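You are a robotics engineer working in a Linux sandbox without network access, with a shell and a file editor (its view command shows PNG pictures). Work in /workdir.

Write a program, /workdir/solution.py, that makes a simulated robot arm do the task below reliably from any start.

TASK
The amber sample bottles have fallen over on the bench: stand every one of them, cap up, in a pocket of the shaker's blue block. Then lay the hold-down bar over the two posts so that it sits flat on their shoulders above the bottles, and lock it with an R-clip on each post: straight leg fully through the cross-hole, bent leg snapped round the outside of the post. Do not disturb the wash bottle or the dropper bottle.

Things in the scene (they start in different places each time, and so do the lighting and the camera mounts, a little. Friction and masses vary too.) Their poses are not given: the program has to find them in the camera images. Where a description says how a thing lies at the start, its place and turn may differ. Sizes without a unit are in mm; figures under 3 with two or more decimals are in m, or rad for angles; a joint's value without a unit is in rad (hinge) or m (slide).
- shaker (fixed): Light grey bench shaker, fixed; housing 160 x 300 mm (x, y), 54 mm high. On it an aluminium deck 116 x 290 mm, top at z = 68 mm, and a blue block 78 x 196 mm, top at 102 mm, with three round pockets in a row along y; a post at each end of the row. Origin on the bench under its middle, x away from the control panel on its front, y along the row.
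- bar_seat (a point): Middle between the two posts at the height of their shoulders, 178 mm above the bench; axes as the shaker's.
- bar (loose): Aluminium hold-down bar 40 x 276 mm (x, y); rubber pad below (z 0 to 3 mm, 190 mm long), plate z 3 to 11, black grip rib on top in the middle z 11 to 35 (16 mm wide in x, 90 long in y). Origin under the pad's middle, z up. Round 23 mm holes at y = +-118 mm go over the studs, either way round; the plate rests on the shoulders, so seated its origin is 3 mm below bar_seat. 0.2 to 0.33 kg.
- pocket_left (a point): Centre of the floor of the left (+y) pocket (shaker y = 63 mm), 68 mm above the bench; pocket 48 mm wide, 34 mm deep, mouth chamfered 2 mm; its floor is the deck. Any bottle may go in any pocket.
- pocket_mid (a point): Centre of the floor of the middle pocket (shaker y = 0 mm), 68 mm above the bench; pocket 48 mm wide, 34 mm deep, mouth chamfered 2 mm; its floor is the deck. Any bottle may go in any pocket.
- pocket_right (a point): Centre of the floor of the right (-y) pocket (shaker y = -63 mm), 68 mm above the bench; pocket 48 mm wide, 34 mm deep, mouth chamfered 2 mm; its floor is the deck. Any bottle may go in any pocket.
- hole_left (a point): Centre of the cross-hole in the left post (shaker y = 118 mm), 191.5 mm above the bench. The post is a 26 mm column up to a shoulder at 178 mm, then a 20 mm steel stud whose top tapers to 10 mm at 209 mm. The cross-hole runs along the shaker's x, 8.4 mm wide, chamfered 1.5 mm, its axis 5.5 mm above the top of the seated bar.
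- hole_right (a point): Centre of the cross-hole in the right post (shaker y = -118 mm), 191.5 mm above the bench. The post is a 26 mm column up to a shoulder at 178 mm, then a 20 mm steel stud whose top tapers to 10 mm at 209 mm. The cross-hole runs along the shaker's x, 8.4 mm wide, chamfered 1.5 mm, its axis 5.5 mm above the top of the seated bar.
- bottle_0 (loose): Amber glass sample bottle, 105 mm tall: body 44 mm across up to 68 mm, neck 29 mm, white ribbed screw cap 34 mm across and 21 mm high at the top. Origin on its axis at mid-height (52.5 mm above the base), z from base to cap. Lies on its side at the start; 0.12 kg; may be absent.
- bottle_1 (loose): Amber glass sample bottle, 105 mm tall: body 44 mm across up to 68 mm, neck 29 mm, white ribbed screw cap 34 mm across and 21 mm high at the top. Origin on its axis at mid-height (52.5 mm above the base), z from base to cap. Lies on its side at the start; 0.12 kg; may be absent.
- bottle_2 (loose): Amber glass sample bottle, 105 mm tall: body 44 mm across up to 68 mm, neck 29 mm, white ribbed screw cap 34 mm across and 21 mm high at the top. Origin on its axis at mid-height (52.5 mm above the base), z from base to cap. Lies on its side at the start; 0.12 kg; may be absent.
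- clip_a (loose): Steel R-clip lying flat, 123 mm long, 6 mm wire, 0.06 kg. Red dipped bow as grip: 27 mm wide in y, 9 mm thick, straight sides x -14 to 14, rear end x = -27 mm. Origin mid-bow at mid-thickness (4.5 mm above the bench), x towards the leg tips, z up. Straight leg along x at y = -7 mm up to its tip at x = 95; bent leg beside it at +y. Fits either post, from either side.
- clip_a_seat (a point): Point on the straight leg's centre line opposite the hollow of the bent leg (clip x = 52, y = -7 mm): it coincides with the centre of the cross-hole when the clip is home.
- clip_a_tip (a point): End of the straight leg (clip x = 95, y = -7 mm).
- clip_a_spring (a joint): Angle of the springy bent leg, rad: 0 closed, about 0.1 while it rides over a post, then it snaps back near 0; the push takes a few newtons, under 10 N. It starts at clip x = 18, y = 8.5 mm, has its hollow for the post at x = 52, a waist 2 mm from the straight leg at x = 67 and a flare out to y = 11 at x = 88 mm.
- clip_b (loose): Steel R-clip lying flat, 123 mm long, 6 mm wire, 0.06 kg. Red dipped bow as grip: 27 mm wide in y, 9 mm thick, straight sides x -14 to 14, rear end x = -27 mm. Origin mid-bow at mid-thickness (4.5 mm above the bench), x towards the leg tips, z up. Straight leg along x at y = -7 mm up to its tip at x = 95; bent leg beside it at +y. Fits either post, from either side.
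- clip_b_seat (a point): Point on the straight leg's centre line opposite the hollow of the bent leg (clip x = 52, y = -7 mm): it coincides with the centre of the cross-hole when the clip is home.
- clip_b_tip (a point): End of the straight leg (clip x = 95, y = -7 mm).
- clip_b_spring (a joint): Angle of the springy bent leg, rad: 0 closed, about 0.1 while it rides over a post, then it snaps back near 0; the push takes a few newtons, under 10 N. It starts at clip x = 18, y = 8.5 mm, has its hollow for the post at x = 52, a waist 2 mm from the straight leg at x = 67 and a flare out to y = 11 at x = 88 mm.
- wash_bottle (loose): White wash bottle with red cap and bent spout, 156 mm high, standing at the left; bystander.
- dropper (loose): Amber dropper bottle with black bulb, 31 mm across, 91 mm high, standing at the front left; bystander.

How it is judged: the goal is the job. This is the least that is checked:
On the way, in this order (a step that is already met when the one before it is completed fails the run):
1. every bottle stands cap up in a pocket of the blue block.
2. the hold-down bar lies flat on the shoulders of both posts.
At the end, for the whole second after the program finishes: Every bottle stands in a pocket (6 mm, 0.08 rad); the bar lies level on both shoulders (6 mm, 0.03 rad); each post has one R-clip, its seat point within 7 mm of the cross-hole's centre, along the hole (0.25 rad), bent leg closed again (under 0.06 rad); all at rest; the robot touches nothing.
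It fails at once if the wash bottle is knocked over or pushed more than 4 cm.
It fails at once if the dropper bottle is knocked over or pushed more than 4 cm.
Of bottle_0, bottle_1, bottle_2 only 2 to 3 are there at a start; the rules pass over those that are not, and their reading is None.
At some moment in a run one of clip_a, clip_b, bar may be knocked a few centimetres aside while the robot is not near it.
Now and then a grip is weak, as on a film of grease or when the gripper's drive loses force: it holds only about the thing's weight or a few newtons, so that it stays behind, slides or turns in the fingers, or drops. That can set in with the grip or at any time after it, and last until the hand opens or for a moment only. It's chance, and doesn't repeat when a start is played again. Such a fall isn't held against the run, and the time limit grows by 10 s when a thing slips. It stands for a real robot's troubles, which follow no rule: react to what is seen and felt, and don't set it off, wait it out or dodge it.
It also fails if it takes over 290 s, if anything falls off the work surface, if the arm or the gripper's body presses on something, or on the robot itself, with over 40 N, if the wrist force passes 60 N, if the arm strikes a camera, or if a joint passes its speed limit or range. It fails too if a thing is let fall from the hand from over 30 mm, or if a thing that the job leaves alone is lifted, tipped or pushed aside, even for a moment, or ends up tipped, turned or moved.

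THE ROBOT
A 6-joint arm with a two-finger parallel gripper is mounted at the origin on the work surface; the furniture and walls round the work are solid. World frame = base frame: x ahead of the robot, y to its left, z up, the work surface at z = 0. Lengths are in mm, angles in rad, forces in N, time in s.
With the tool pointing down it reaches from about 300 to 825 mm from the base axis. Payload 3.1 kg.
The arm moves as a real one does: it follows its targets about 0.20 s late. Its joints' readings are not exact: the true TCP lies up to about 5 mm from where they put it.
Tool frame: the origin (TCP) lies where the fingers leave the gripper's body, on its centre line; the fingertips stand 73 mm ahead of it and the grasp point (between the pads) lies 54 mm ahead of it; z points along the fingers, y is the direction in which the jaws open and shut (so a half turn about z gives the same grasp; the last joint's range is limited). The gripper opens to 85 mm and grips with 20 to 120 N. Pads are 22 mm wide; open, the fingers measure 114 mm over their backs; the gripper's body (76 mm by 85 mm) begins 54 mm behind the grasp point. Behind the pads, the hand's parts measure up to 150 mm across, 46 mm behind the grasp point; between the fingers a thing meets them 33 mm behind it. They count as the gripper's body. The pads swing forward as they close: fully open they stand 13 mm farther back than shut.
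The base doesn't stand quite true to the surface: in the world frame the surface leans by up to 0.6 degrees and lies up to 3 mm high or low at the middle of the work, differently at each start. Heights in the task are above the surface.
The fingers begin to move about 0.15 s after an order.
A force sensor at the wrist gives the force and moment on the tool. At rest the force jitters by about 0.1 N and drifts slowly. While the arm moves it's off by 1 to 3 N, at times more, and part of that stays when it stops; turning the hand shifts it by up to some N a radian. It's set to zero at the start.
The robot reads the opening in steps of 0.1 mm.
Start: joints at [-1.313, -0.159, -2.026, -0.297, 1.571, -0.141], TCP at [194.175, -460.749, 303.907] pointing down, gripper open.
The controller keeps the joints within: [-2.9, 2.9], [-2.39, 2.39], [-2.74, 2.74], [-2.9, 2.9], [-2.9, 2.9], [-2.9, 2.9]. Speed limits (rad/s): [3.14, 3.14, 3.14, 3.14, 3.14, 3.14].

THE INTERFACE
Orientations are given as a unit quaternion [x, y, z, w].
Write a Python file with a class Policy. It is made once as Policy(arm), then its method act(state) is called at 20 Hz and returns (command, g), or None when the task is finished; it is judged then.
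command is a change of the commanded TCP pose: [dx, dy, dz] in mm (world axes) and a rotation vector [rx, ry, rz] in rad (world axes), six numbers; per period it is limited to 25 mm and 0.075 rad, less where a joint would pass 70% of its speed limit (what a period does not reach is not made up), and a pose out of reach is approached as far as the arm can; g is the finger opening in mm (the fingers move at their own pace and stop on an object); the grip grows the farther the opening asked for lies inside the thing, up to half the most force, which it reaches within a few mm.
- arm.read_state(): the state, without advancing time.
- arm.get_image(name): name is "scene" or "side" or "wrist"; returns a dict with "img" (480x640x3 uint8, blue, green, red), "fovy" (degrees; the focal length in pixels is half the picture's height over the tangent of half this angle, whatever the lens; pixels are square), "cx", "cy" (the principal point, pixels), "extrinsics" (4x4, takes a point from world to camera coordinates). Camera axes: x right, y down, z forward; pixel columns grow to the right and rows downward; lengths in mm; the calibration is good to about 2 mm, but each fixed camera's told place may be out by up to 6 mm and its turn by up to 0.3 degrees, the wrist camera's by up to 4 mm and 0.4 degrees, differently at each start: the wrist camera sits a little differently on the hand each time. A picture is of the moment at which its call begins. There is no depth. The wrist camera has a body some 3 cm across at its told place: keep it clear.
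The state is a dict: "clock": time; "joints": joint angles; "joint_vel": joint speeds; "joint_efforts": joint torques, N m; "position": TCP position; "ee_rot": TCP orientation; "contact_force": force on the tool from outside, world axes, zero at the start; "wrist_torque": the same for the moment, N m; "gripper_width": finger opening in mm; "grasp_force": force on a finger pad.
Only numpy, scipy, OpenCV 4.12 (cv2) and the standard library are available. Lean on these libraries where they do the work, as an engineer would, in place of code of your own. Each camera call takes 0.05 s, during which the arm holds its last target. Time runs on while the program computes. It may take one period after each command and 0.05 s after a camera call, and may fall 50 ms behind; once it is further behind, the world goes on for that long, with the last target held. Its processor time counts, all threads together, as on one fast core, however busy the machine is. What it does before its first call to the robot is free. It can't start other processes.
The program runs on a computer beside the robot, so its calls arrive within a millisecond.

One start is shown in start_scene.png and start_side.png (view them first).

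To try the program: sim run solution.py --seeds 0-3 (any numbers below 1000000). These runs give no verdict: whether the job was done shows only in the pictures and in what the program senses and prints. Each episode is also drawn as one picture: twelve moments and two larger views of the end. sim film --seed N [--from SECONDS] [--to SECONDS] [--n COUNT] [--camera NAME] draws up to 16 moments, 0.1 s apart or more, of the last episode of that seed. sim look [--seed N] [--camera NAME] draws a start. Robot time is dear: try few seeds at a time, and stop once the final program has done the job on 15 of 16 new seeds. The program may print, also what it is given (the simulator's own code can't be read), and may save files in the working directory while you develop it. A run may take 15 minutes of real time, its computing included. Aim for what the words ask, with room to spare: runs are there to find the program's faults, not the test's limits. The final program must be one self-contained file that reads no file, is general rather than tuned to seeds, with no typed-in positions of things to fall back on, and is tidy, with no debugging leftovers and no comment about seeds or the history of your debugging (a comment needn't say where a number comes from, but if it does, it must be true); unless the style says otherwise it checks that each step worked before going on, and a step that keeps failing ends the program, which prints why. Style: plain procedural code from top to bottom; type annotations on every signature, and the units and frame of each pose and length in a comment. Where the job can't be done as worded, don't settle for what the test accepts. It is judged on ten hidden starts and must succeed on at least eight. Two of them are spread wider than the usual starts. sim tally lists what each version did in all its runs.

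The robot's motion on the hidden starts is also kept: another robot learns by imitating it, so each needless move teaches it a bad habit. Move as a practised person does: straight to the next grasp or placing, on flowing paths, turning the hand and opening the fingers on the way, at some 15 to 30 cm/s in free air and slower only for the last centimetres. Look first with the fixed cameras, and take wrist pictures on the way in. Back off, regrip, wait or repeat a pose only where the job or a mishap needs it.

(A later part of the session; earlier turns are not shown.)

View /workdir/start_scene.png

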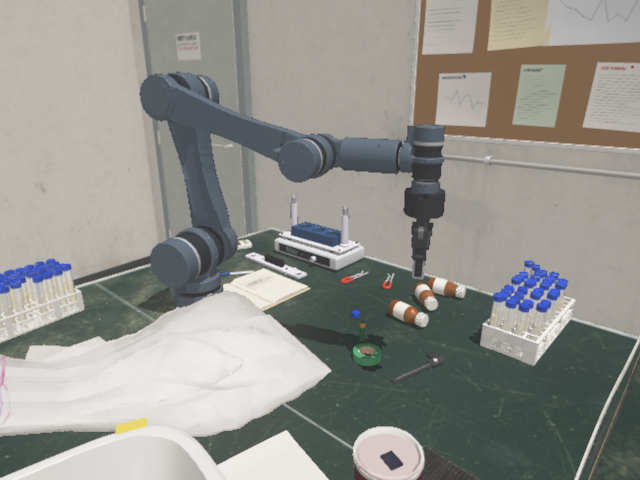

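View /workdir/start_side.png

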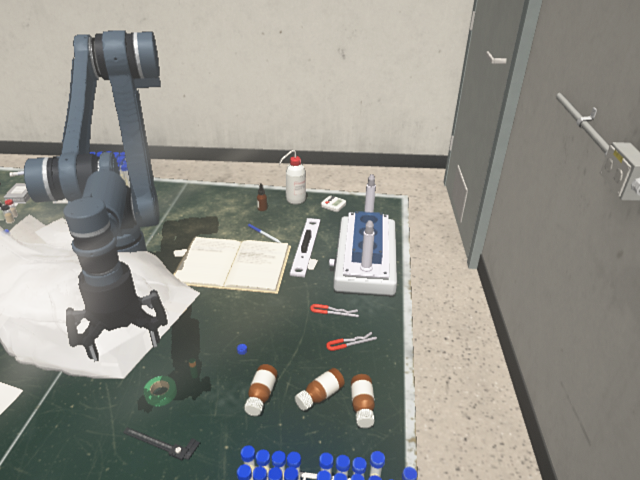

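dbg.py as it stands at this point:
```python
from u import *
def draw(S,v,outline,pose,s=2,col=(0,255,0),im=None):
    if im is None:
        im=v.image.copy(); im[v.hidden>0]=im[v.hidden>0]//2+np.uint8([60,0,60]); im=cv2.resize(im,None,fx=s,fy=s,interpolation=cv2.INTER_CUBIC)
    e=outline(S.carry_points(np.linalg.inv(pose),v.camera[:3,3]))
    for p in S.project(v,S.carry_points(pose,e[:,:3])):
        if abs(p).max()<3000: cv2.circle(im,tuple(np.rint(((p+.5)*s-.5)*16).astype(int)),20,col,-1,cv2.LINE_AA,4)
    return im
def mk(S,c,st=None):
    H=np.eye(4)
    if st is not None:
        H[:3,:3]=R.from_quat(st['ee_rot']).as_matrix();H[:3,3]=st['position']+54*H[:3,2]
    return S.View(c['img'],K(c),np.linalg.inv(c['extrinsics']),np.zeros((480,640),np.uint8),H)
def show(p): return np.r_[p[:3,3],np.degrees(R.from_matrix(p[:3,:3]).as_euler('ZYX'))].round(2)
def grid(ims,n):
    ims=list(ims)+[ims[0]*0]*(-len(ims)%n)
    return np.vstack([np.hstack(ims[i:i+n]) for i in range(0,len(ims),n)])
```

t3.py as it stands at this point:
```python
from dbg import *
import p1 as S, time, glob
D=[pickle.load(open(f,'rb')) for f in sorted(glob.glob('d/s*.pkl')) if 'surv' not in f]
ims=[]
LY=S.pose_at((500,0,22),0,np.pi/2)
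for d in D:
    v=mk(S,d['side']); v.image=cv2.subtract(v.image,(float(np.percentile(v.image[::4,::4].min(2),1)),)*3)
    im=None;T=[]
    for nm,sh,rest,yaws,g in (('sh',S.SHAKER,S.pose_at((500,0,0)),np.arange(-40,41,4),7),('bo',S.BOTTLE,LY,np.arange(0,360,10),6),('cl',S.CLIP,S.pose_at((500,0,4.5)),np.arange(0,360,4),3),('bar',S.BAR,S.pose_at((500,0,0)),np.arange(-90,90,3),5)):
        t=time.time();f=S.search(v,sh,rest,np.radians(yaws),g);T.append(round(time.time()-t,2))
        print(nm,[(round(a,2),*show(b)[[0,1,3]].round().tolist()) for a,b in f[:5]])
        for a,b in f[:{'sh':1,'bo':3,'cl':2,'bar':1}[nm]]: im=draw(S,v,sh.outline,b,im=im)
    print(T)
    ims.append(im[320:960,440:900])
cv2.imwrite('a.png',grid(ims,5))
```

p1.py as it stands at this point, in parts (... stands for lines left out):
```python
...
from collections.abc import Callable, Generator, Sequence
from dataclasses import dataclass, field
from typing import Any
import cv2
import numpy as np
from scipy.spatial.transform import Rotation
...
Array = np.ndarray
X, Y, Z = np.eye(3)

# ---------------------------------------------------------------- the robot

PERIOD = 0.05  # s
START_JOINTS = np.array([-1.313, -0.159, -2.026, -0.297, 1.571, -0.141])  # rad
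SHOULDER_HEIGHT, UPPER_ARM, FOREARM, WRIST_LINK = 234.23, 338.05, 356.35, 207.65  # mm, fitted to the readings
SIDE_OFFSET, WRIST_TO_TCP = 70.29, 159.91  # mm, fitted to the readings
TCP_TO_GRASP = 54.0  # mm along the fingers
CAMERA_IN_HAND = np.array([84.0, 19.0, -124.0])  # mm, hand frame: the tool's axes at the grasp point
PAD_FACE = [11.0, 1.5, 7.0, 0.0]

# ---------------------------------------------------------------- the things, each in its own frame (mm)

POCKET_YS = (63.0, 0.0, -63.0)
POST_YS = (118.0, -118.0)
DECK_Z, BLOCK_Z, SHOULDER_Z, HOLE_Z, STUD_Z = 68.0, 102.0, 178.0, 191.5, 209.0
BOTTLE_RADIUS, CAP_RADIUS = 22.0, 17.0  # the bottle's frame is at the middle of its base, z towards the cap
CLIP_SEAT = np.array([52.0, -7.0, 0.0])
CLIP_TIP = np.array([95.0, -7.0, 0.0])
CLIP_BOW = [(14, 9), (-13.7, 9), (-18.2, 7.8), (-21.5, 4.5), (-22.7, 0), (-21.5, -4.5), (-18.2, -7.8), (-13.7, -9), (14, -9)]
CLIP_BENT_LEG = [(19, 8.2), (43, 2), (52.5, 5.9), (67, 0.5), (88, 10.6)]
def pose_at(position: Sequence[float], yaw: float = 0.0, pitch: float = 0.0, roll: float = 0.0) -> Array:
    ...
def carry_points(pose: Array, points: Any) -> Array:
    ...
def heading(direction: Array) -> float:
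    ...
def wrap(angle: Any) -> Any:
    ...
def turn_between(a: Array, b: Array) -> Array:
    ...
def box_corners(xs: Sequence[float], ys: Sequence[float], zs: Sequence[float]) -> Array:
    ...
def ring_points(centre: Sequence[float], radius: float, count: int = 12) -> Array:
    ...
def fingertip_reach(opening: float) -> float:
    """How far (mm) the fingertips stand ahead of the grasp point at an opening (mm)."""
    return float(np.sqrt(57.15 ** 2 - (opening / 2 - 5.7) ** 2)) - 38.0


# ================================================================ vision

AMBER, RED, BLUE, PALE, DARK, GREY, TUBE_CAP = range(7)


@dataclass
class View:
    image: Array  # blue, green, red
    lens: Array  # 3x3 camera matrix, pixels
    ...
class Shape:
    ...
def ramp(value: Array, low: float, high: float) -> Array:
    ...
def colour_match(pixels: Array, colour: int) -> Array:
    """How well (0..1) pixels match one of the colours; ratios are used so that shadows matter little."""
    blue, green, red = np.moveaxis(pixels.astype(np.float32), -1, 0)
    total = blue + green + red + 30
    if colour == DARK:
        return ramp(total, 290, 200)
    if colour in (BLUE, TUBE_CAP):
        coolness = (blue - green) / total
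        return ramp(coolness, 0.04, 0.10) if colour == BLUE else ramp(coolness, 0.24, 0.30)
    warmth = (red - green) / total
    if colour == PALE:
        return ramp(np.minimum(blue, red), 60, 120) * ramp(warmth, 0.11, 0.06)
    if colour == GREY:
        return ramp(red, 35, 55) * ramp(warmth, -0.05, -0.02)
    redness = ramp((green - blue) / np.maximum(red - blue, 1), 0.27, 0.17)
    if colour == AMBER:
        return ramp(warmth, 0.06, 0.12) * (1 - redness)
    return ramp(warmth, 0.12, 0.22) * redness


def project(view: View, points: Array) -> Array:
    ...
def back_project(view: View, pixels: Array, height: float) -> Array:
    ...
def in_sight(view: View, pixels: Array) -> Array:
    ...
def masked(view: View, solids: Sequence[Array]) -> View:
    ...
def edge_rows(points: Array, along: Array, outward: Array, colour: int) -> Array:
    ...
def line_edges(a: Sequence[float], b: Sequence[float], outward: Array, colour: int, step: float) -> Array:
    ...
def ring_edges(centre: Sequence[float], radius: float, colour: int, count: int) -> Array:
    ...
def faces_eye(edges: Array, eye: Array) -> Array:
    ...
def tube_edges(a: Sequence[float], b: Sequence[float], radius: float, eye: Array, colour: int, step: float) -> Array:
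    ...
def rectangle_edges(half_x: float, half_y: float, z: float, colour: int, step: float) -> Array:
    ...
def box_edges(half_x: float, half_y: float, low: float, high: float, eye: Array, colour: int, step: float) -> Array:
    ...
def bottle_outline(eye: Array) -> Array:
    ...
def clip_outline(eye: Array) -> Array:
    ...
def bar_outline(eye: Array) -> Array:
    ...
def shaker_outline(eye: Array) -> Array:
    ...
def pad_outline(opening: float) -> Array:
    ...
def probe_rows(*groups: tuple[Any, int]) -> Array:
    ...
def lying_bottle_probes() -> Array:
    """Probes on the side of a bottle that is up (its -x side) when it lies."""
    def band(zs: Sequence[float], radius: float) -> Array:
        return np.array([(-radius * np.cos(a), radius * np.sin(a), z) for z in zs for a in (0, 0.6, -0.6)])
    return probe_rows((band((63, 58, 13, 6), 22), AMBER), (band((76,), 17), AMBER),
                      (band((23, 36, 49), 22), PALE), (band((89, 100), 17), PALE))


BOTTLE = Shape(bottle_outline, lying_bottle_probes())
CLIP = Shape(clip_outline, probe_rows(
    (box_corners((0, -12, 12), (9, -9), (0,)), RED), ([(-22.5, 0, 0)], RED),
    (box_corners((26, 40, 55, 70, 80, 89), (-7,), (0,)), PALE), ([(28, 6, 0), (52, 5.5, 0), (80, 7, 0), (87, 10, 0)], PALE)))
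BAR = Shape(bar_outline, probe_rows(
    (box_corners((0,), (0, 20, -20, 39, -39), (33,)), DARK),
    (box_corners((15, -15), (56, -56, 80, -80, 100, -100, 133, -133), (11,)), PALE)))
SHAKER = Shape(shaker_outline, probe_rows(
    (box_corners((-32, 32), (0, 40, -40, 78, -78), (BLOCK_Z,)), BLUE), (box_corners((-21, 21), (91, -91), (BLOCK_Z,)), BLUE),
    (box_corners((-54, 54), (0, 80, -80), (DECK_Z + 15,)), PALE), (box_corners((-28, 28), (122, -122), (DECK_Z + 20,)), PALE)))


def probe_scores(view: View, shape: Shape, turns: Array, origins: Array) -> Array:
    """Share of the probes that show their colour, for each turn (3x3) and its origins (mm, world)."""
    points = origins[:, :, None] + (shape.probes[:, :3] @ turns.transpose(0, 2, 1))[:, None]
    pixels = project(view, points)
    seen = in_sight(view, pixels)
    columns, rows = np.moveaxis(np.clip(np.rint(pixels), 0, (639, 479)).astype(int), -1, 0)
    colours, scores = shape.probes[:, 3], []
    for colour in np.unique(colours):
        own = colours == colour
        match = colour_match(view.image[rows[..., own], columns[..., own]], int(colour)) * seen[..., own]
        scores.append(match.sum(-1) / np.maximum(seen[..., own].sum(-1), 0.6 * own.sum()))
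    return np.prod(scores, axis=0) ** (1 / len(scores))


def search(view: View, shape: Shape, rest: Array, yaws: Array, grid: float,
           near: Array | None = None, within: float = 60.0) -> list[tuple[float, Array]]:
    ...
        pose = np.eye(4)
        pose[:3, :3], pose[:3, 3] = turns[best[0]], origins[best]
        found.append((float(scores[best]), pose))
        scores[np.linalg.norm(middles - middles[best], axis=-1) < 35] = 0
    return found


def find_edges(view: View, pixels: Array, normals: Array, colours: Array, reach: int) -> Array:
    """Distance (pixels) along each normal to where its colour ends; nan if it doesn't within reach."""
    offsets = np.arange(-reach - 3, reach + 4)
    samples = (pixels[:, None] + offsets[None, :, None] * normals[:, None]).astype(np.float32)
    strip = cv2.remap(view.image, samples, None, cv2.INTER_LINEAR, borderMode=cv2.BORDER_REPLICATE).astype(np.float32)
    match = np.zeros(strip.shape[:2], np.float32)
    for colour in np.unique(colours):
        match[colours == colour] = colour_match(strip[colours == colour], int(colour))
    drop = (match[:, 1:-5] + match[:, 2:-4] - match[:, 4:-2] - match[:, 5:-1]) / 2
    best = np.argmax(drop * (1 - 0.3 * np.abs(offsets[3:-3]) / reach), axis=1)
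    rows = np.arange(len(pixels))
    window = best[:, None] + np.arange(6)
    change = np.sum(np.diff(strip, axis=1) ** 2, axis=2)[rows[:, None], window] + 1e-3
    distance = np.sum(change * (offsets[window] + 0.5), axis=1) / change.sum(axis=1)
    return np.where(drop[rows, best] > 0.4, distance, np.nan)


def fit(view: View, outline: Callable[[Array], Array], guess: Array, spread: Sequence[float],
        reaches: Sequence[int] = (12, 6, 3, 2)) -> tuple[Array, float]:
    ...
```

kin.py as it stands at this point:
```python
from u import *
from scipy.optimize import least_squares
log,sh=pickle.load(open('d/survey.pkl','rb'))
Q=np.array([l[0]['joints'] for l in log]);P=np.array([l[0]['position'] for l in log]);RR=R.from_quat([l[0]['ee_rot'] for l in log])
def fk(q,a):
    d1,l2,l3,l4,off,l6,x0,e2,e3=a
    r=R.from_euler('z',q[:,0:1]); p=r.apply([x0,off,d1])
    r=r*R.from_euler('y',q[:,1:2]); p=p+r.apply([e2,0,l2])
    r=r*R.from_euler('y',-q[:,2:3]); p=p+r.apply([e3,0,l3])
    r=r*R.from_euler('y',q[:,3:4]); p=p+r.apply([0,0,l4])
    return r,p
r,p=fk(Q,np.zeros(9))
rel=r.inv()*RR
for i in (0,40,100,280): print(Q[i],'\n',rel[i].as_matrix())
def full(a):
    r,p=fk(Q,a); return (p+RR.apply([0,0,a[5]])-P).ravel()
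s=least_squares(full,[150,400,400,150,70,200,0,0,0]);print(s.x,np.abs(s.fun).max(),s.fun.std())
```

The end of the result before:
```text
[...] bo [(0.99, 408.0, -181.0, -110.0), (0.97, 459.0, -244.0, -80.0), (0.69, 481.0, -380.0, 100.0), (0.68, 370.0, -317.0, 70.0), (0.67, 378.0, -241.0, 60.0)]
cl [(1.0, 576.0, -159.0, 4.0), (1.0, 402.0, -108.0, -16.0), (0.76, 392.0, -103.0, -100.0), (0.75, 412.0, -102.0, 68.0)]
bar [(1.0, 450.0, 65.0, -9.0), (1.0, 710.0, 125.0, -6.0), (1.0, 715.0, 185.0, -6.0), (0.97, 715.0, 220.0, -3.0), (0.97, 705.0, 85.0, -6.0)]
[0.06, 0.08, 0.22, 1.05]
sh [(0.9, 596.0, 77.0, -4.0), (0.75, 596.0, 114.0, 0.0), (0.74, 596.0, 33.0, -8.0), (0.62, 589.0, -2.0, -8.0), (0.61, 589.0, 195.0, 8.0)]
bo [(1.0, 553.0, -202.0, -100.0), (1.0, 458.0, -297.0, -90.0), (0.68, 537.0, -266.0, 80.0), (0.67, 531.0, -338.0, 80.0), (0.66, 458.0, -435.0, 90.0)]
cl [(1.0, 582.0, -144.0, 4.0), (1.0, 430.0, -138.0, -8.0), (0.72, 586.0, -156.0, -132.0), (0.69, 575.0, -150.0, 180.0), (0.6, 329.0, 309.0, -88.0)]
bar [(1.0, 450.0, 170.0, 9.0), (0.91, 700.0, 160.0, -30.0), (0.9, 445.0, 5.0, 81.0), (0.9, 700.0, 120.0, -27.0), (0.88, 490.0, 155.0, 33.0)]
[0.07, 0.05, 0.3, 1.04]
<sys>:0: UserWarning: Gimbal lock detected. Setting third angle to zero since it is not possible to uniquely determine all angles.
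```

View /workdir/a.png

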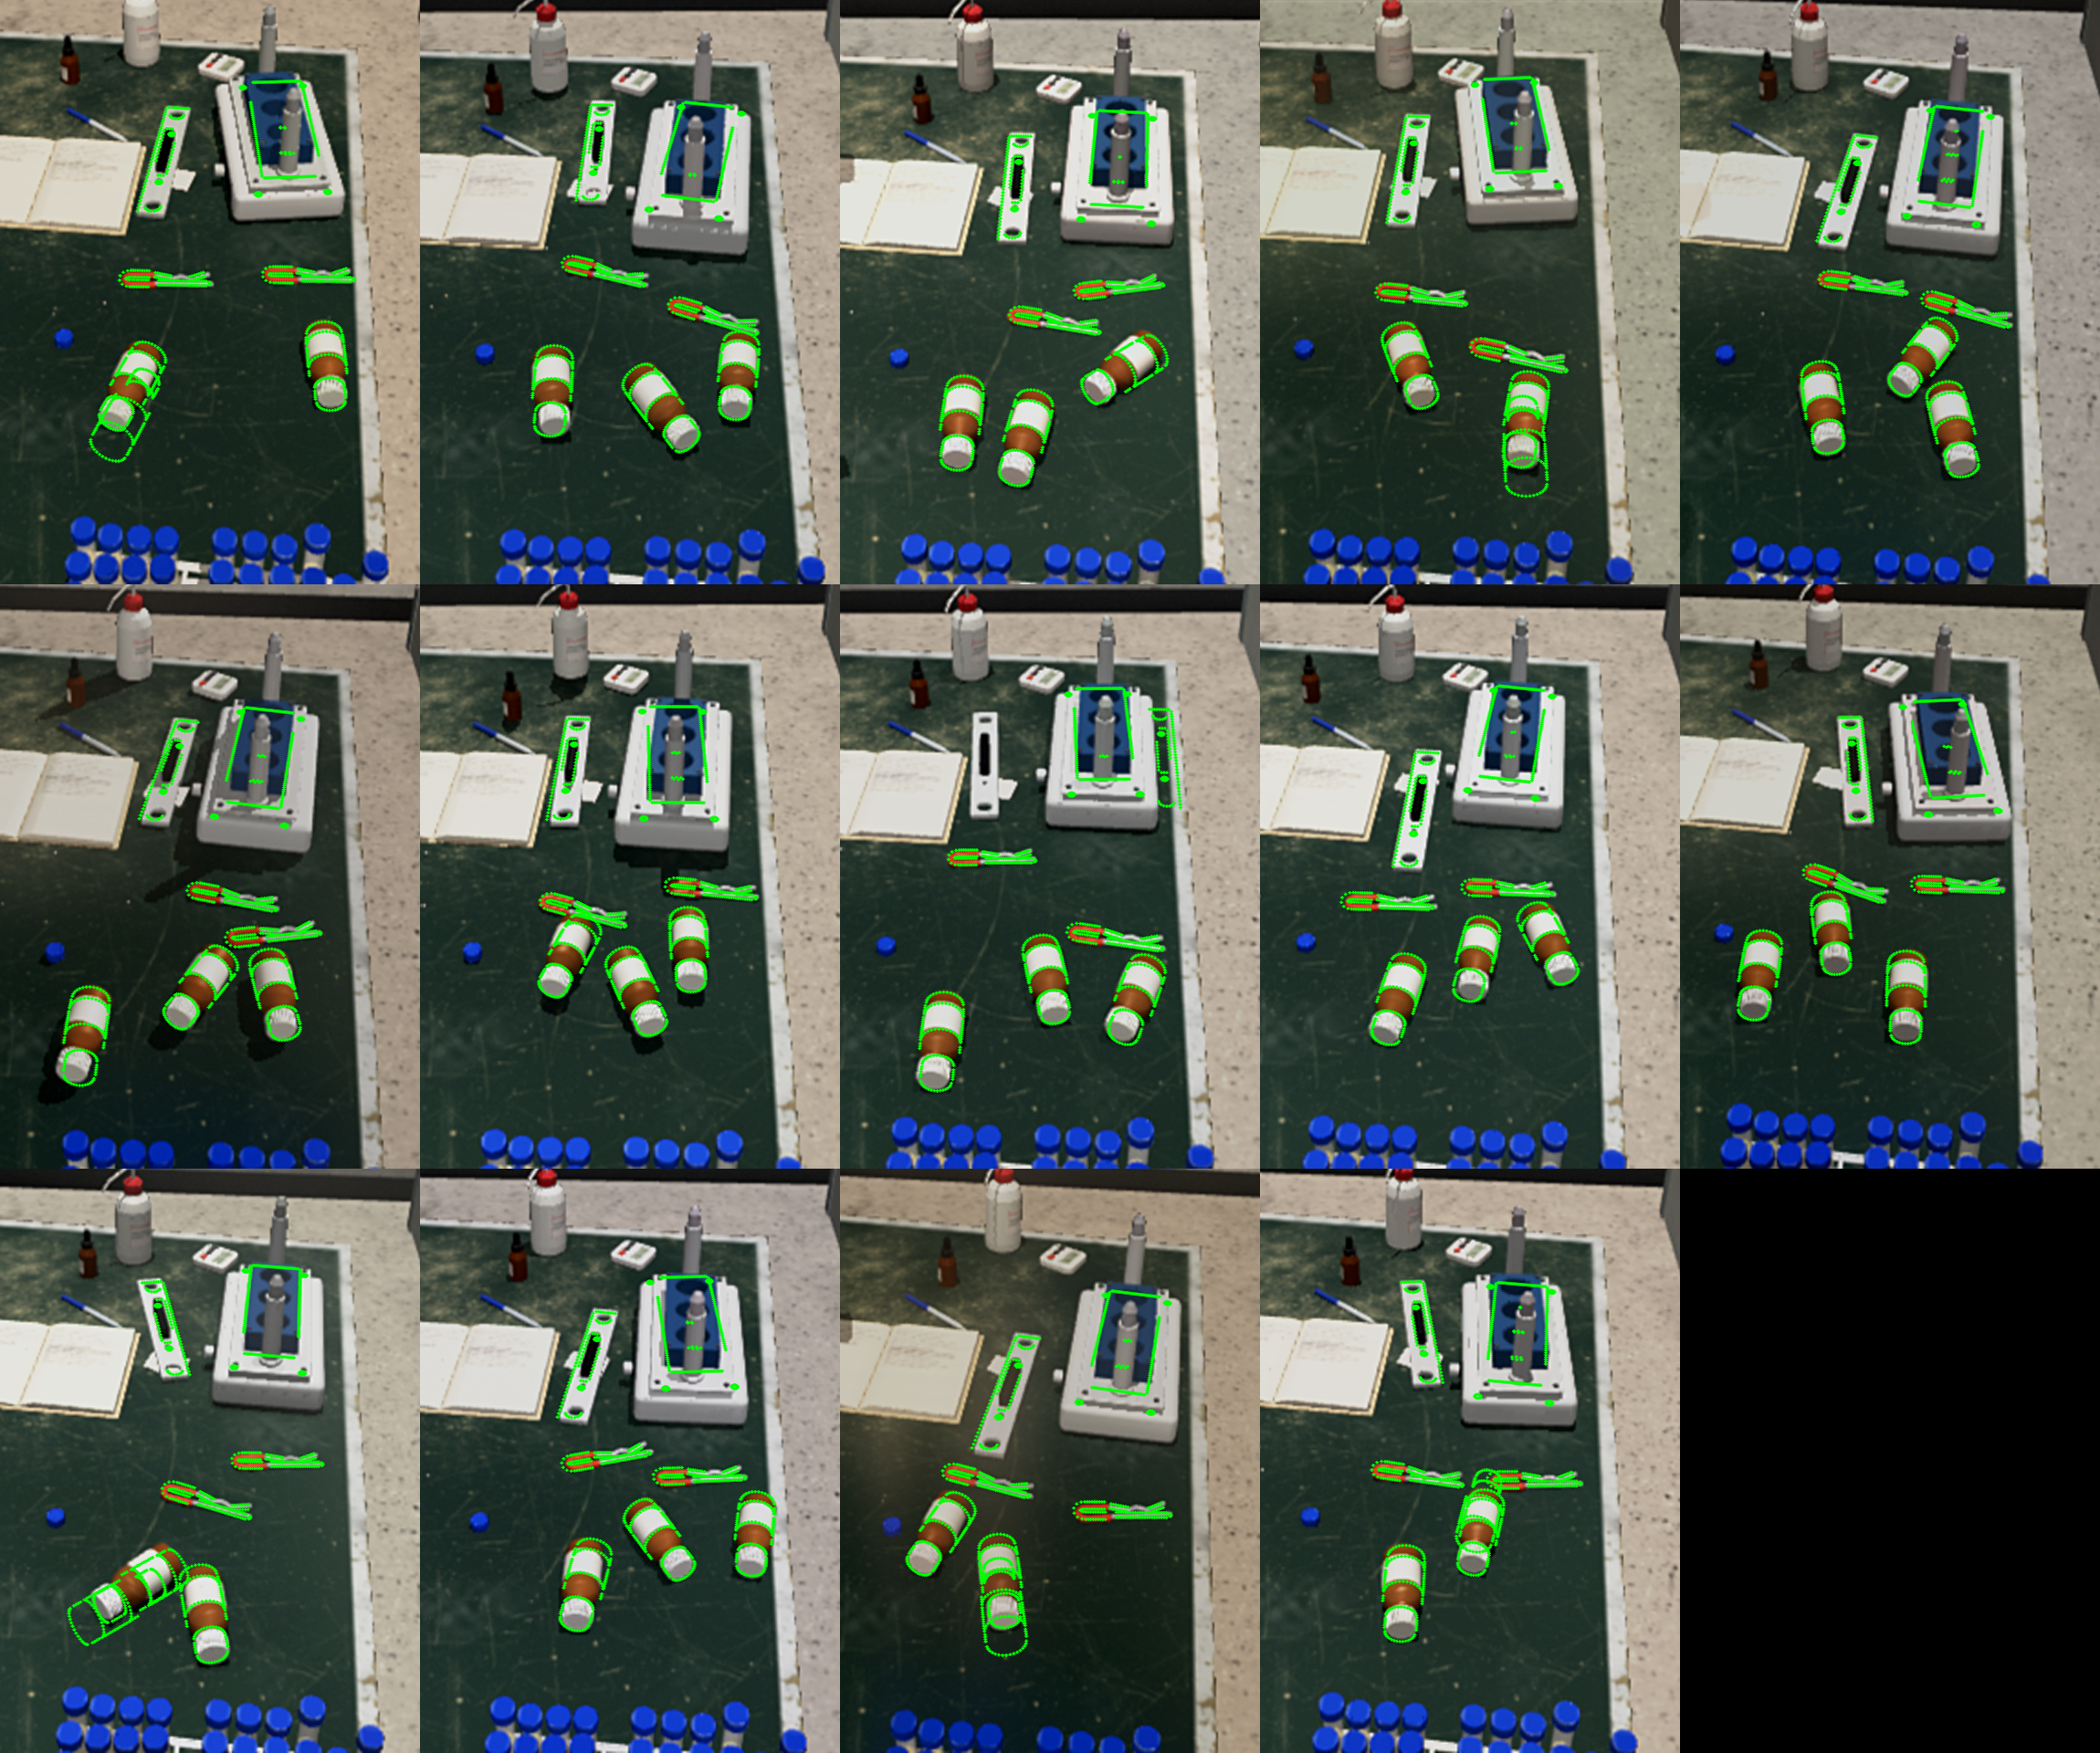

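```bash
cd /workdir; python3 - <<'E'
s=open('p1.py').read()
a=s.index('def probe_scores'); b=s.index('def find_edges')
s=s[:a]+'''def colours_at(view: View, points: Array, colour: int, unseen: float) -> Array:
    """How well the picture shows a colour at world points (mm); `unseen` for those that are out of sight."""
    pixels = project(view, points)
    seen = in_sight(view, pixels)
    columns, rows = np.rint(pixels[seen]).astype(int).T
    match = np.full(len(points), unseen)
    match[seen] = colour_match(view.image[rows, columns], colour)
    return match


def search(view: View, shape: Shape, rest: Array, yaws: Array, grid: float, within: float, least: float) -> list[Array]:
    """Poses, best first, at which at least the share `least` of a shape's probes show their colour.

    Tried are the pose `rest` turned about the vertical by the yaws (rad) and moved level by up to `within` (mm)."""
    anchor, steps = carry_points(rest, shape.probes[0, :3]), np.arange(-within, within + 1, grid)
    spots = anchor + np.stack(np.meshgrid(steps, steps, [0.0]), -1).reshape(-1, 3)
    spots = spots[np.hypot(spots[:, 0], spots[:, 1]) < FARTHEST]
    spots = spots[colours_at(view, spots, int(shape.probes[0, 3]), 0.0) > 0.5]
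    turns = Rotation.from_rotvec(np.outer(yaws, Z)).as_matrix() @ rest[:3, :3]
    turn = np.repeat(np.arange(len(turns)), len(spots))
    origins = np.tile(spots, (len(turns), 1)) - (turns @ shape.probes[0, :3])[turn]
    misses = np.zeros(len(turn))
    for probe in shape.probes[1:]:
        misses += 1 - colours_at(view, origins + (turns @ probe[:3])[turn], int(probe[3]), 0.6)
        alive = misses < (1 - least) * len(shape.probes)
        turn, origins, misses = turn[alive], origins[alive], misses[alive]
    middles = origins + (turns @ shape.probes[:, :3].mean(0))[turn]
    found = []
    while len(misses) and np.isfinite(misses.min()):
        close = np.linalg.norm(middles - middles[misses.argmin()], axis=1) < 35
        best = close & (misses < misses.min() + 0.5) & (turns[turn, :, 0] @ turns[turn[misses.argmin()], :, 0] > 0.9)
        pose = np.eye(4)
        pose[:3, :3] = Rotation.from_matrix(turns[turn[best]]).mean().as_matrix()
        pose[:3, 3] = origins[best].mean(0)
        found.append(pose)
        misses[close] = np.inf
    return found


'''+s[b:]
s=s.replace("TCP_TO_GRASP =","FARTHEST = 880.0  # mm from the base axis; things beyond this are not looked for\nTCP_TO_GRASP =")
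a=s.index('BAR = Shape'); b=s.index('def colours_at')
s=s[:a]+'''BAR = Shape(bar_outline, probe_rows(
    (box_corners((0,), (0,), (33,)), BLACK), (box_corners((14, -14), (100, -100, 75, -75), (11,)), PALE),
    (box_corners((0,), (20, -20, 39, -39), (33,)), BLACK), (box_corners((0,), (100, -100, 135, -135), (11,)), PALE),
    (box_corners((15, -15), (53, -53), (11,)), PALE), (box_corners((32, -32), (0, 60, -60), (11,)), DARK)))
SHAKER = Shape(shaker_outline, probe_rows(
    (box_corners((-32, 32), (0, 40, -40, 78, -78), (BLOCK_Z,)), BLUE),
    (box_corners((-54, 54), (0, 80, -80), (DECK_Z + 15,)), PALE), (box_corners((-22, 22), (92, -92), (BLOCK_Z,)), BLUE),
    (box_corners((-28, 28), (122, -122), (DECK_Z + 20,)), PALE)))


'''+s[b:]
s=s.replace("GREY, TUBE_CAP = range(7)","BLACK, GREY, TUBE_CAP = range(8)")
s=s.replace("    if colour in (BLUE, TUBE_CAP)","    if colour == BLACK:\n        return ramp(total, 170, 120) * ramp(green - red, 9, 5)\n    if colour in (BLUE, TUBE_CAP)")
open('p1.py','w').write(s)
E
cat > t3.py <<'E'
from dbg import *
import p1 as S, time, glob, warnings
warnings.simplefilter('ignore')
D=[pickle.load(open(f,'rb')) for f in sorted(glob.glob('d/s*.pkl')) if 'surv' not in f]
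ims=[]
LY=S.pose_at((500,0,22),0,np.pi/2)
for d in D:
    v=mk(S,d['side']); v.image=cv2.subtract(v.image,(float(np.percentile(v.image[::4,::4].min(2),1)),)*3)
    im=None;T=[];o=''
    for nm,sh,rest,yaws,g,l,sp in (('sh',S.SHAKER,S.pose_at((500,0,0)),np.arange(-40,41,4),7,.75,[15,25,.01,1e-4,1e-4,.1]),('bo',S.BOTTLE,LY,np.arange(0,360,10),6,.85,[.01,5,5,.1,1e-4,1e-4]),('cl',S.CLIP,S.pose_at((500,0,4.5)),np.arange(0,360,4),3,.85,None),('bar',S.BAR,S.pose_at((500,0,0)),np.arange(-90,90,3),5,.8,[5,8,.01,1e-4,1e-4,.04])):
        t=time.time();f=S.search(v,sh,rest,np.radians(yaws),g,550,l);T.append(round(time.time()-t,2))
        o+=f' {nm}{len(f)}'
        for b in f[:{'sh':1,'bo':5,'cl':5,'bar':1}[nm]]:
            if sp: b,q=S.fit(v,sh.outline,b,sp,(6,4,3,2) if nm=='sh' else (3,2));o+=f' {q:.2f}'
            if nm=='sh': o+=str(show(b)[[0,1,3]])
            im=draw(S,v,sh.outline,b,im=im)
    print(T,o)
    ims.append(im[320:960,440:900])
cv2.imwrite('a.png',grid(ims,5))
# pads
S.PAD_FACE[:]=[11,1.5,7,0]
def pads(v,w):
    best=max((S.fit(v,lambda e:S.pad_outline(w),v.hand@S.pose_at((dx,0,0)),[4,4,4,.004,.004,.004],(14,10,6,3,2,2)) for dx in (-5,0,5)),key=lambda a:a[1])
    return np.linalg.inv(v.hand)@best[0],best[1]
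r=[]
for d in D:
    p,q=pads(mk(S,d['wrist'],d['st']),d['st']['gripper_width']);r.append(show(p));print(show(p),q)
print(np.mean(r,0),np.std(r,0))
log,sh=pickle.load(open('d/survey.pkl','rb'))
for n,s,c in sh:
    if n=='wrist': p,q=pads(mk(S,c,s),s['gripper_width']);print(s['gripper_width'],show(p),q)
E
python3 t3.py
```

View /workdir/a.png

```text
[0.08, 0.04, 0.21, 0.6]  sh1 0.58[607.82 157.48   6.12] bo2 0.83 0.88 cl2 bar12 0.73
[0.06, 0.04, 0.13, 0.45]  sh2 0.62[606.88 119.73  -6.52] bo3 0.88 0.79 0.82 cl2 bar14 0.62
[0.04, 0.04, 0.11, 0.43]  sh2 0.64[611.17 161.93  -2.89] bo3 0.83 0.88 0.86 cl2 bar14 0.70
[0.03, 0.04, 0.09, 0.55]  sh2 0.67[601.75 157.15   3.4 ] bo3 0.85 0.84 0.56 cl2 bar14 0.05
[0.04, 0.05, 0.1, 0.56]  sh2 0.70[615.94 136.6   -5.62] bo3 0.85 0.87 0.83 cl2 bar14 0.72
[0.04, 0.04, 0.19, 0.68]  sh2 0.76[593.28 138.14  -6.09] bo3 0.85 0.82 0.86 cl2 bar15 0.68
[0.05, 0.04, 0.15, 0.53]  sh2 0.66[600.57 128.37  -5.26] bo3 0.85 0.81 0.80 cl2 bar15 0.74
[0.05, 0.04, 0.12, 0.37]  sh2 0.73[614.06 163.7   -3.25] bo3 0.83 0.86 0.81 cl3 bar13 0.74
[0.04, 0.04, 0.13, 0.35]  sh2 0.66[590.05 170.72  -4.19] bo3 0.85 0.81 0.83 cl2 bar14 0.72
[0.04, 0.05, 0.11, 0.56]  sh2 0.71[609.84 122.12   3.99] bo3 0.70 0.70 0.60 cl2 bar16 0.81
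[0.04, 0.04, 0.08, 0.48]  sh2 0.64[604.47 168.68  -3.82] bo2 0.85 0.90 cl2 bar16 0.67
[0.09, 0.04, 0.12, 0.54]  sh2 0.70[610.99 131.78  -0.99] bo3 0.77 0.86 0.88 cl2 bar16 0.66
[0.03, 0.04, 0.1, 0.76]  sh2 0.70[618.02 127.65  -4.66] bo2 0.82 0.83 cl2 bar10 0.06
[0.06, 0.03, 0.15, 0.52]  sh2 0.66[595.28 107.25   0.63] bo2 0.80 0.84 cl2 bar14 0.75
[-1.61 -2.83 -4.42 -0.09  0.    0.06] 0.8714285714285714
[-2.13  1.17 -4.6  -0.19 -0.01  0.14] 0.8714285714285714
[ 3.02  0.8  -2.51  0.16 -0.   -0.09] 0.9285714285714286
[-0.86 -1.62 -4.51  0.13  0.01 -0.1 ] 0.8714285714285714
[ 0.65 -0.12 -0.97 -0.12  0.01  0.05] 0.8571428571428571
[-3.26  0.98 -2.29  0.12  0.   -0.07] 0.9857142857142858
[-3.01  0.38 -3.14  0.17 -0.   -0.11] 0.9
[-0.08  1.88 -4.78  0.1  -0.01 -0.05] 0.9285714285714286
[ 1.46 -0.38 -6.37  0.04  0.   -0.01] 0.9
[ 0.13  1.54 -4.81 -0.08  0.    0.04] 0.9
[ 0.06 -1.15 -4.84 -0.09  0.01  0.07] 1.0
[ 0.06  1.16 -6.87 -0.13 -0.    0.07] 0.9571428571428572
[-2.23 -2.39 -2.19 -0.1  -0.    0.07] 0.9285714285714286
[ 0.43  0.08 -5.24 -0.12  0.01  0.06] 0.8571428571428571
[-0.526 -0.036 -4.11  -0.014  0.001  0.009] [1.702 1.419 1.611 0.122 0.006 0.077]
85.40999999999998 [-2.12  1.17 -4.55 -0.19 -0.01  0.13] 0.8714285714285714
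60.059999999999995 [-2.14  1.1  -4.89 -0.01 -0.01  0.03] 0.7285714285714285
34.06 [-2.78  1.02 -3.53 -0.08 -0.    0.06] 0.9428571428571428
27.04 [-2.93  1.01 -3.33 -0.07  0.    0.04] 0.9857142857142858
44.98 [-2.5   1.1  -4.   -0.11  0.    0.09] 0.9285714285714286
15.989999999999997 [-2.29  1.12 -0.17  0.01  0.   -0.01] 0.5571428571428572
40.04 [-2.34  1.03 -4.1  -0.01 -0.    0.03] 0.8857142857142857
0.0 [-3.92  0.86 -1.59 -0.    0.01  0.03] 0.8714285714285714
85.02 [-2.17  1.24 -2.91  0.01 -0.    0.01] 0.7857142857142857
27.04 [-1.54  1.28  3.28 -0.01  0.01  0.02] 0.4
27.04 [-2.35  1.19 -4.23 -0.02  0.    0.01] 0.9
85.02 [-1.64  1.39 -5.17  0.04 -0.    0.01] 0.5857142857142857
```

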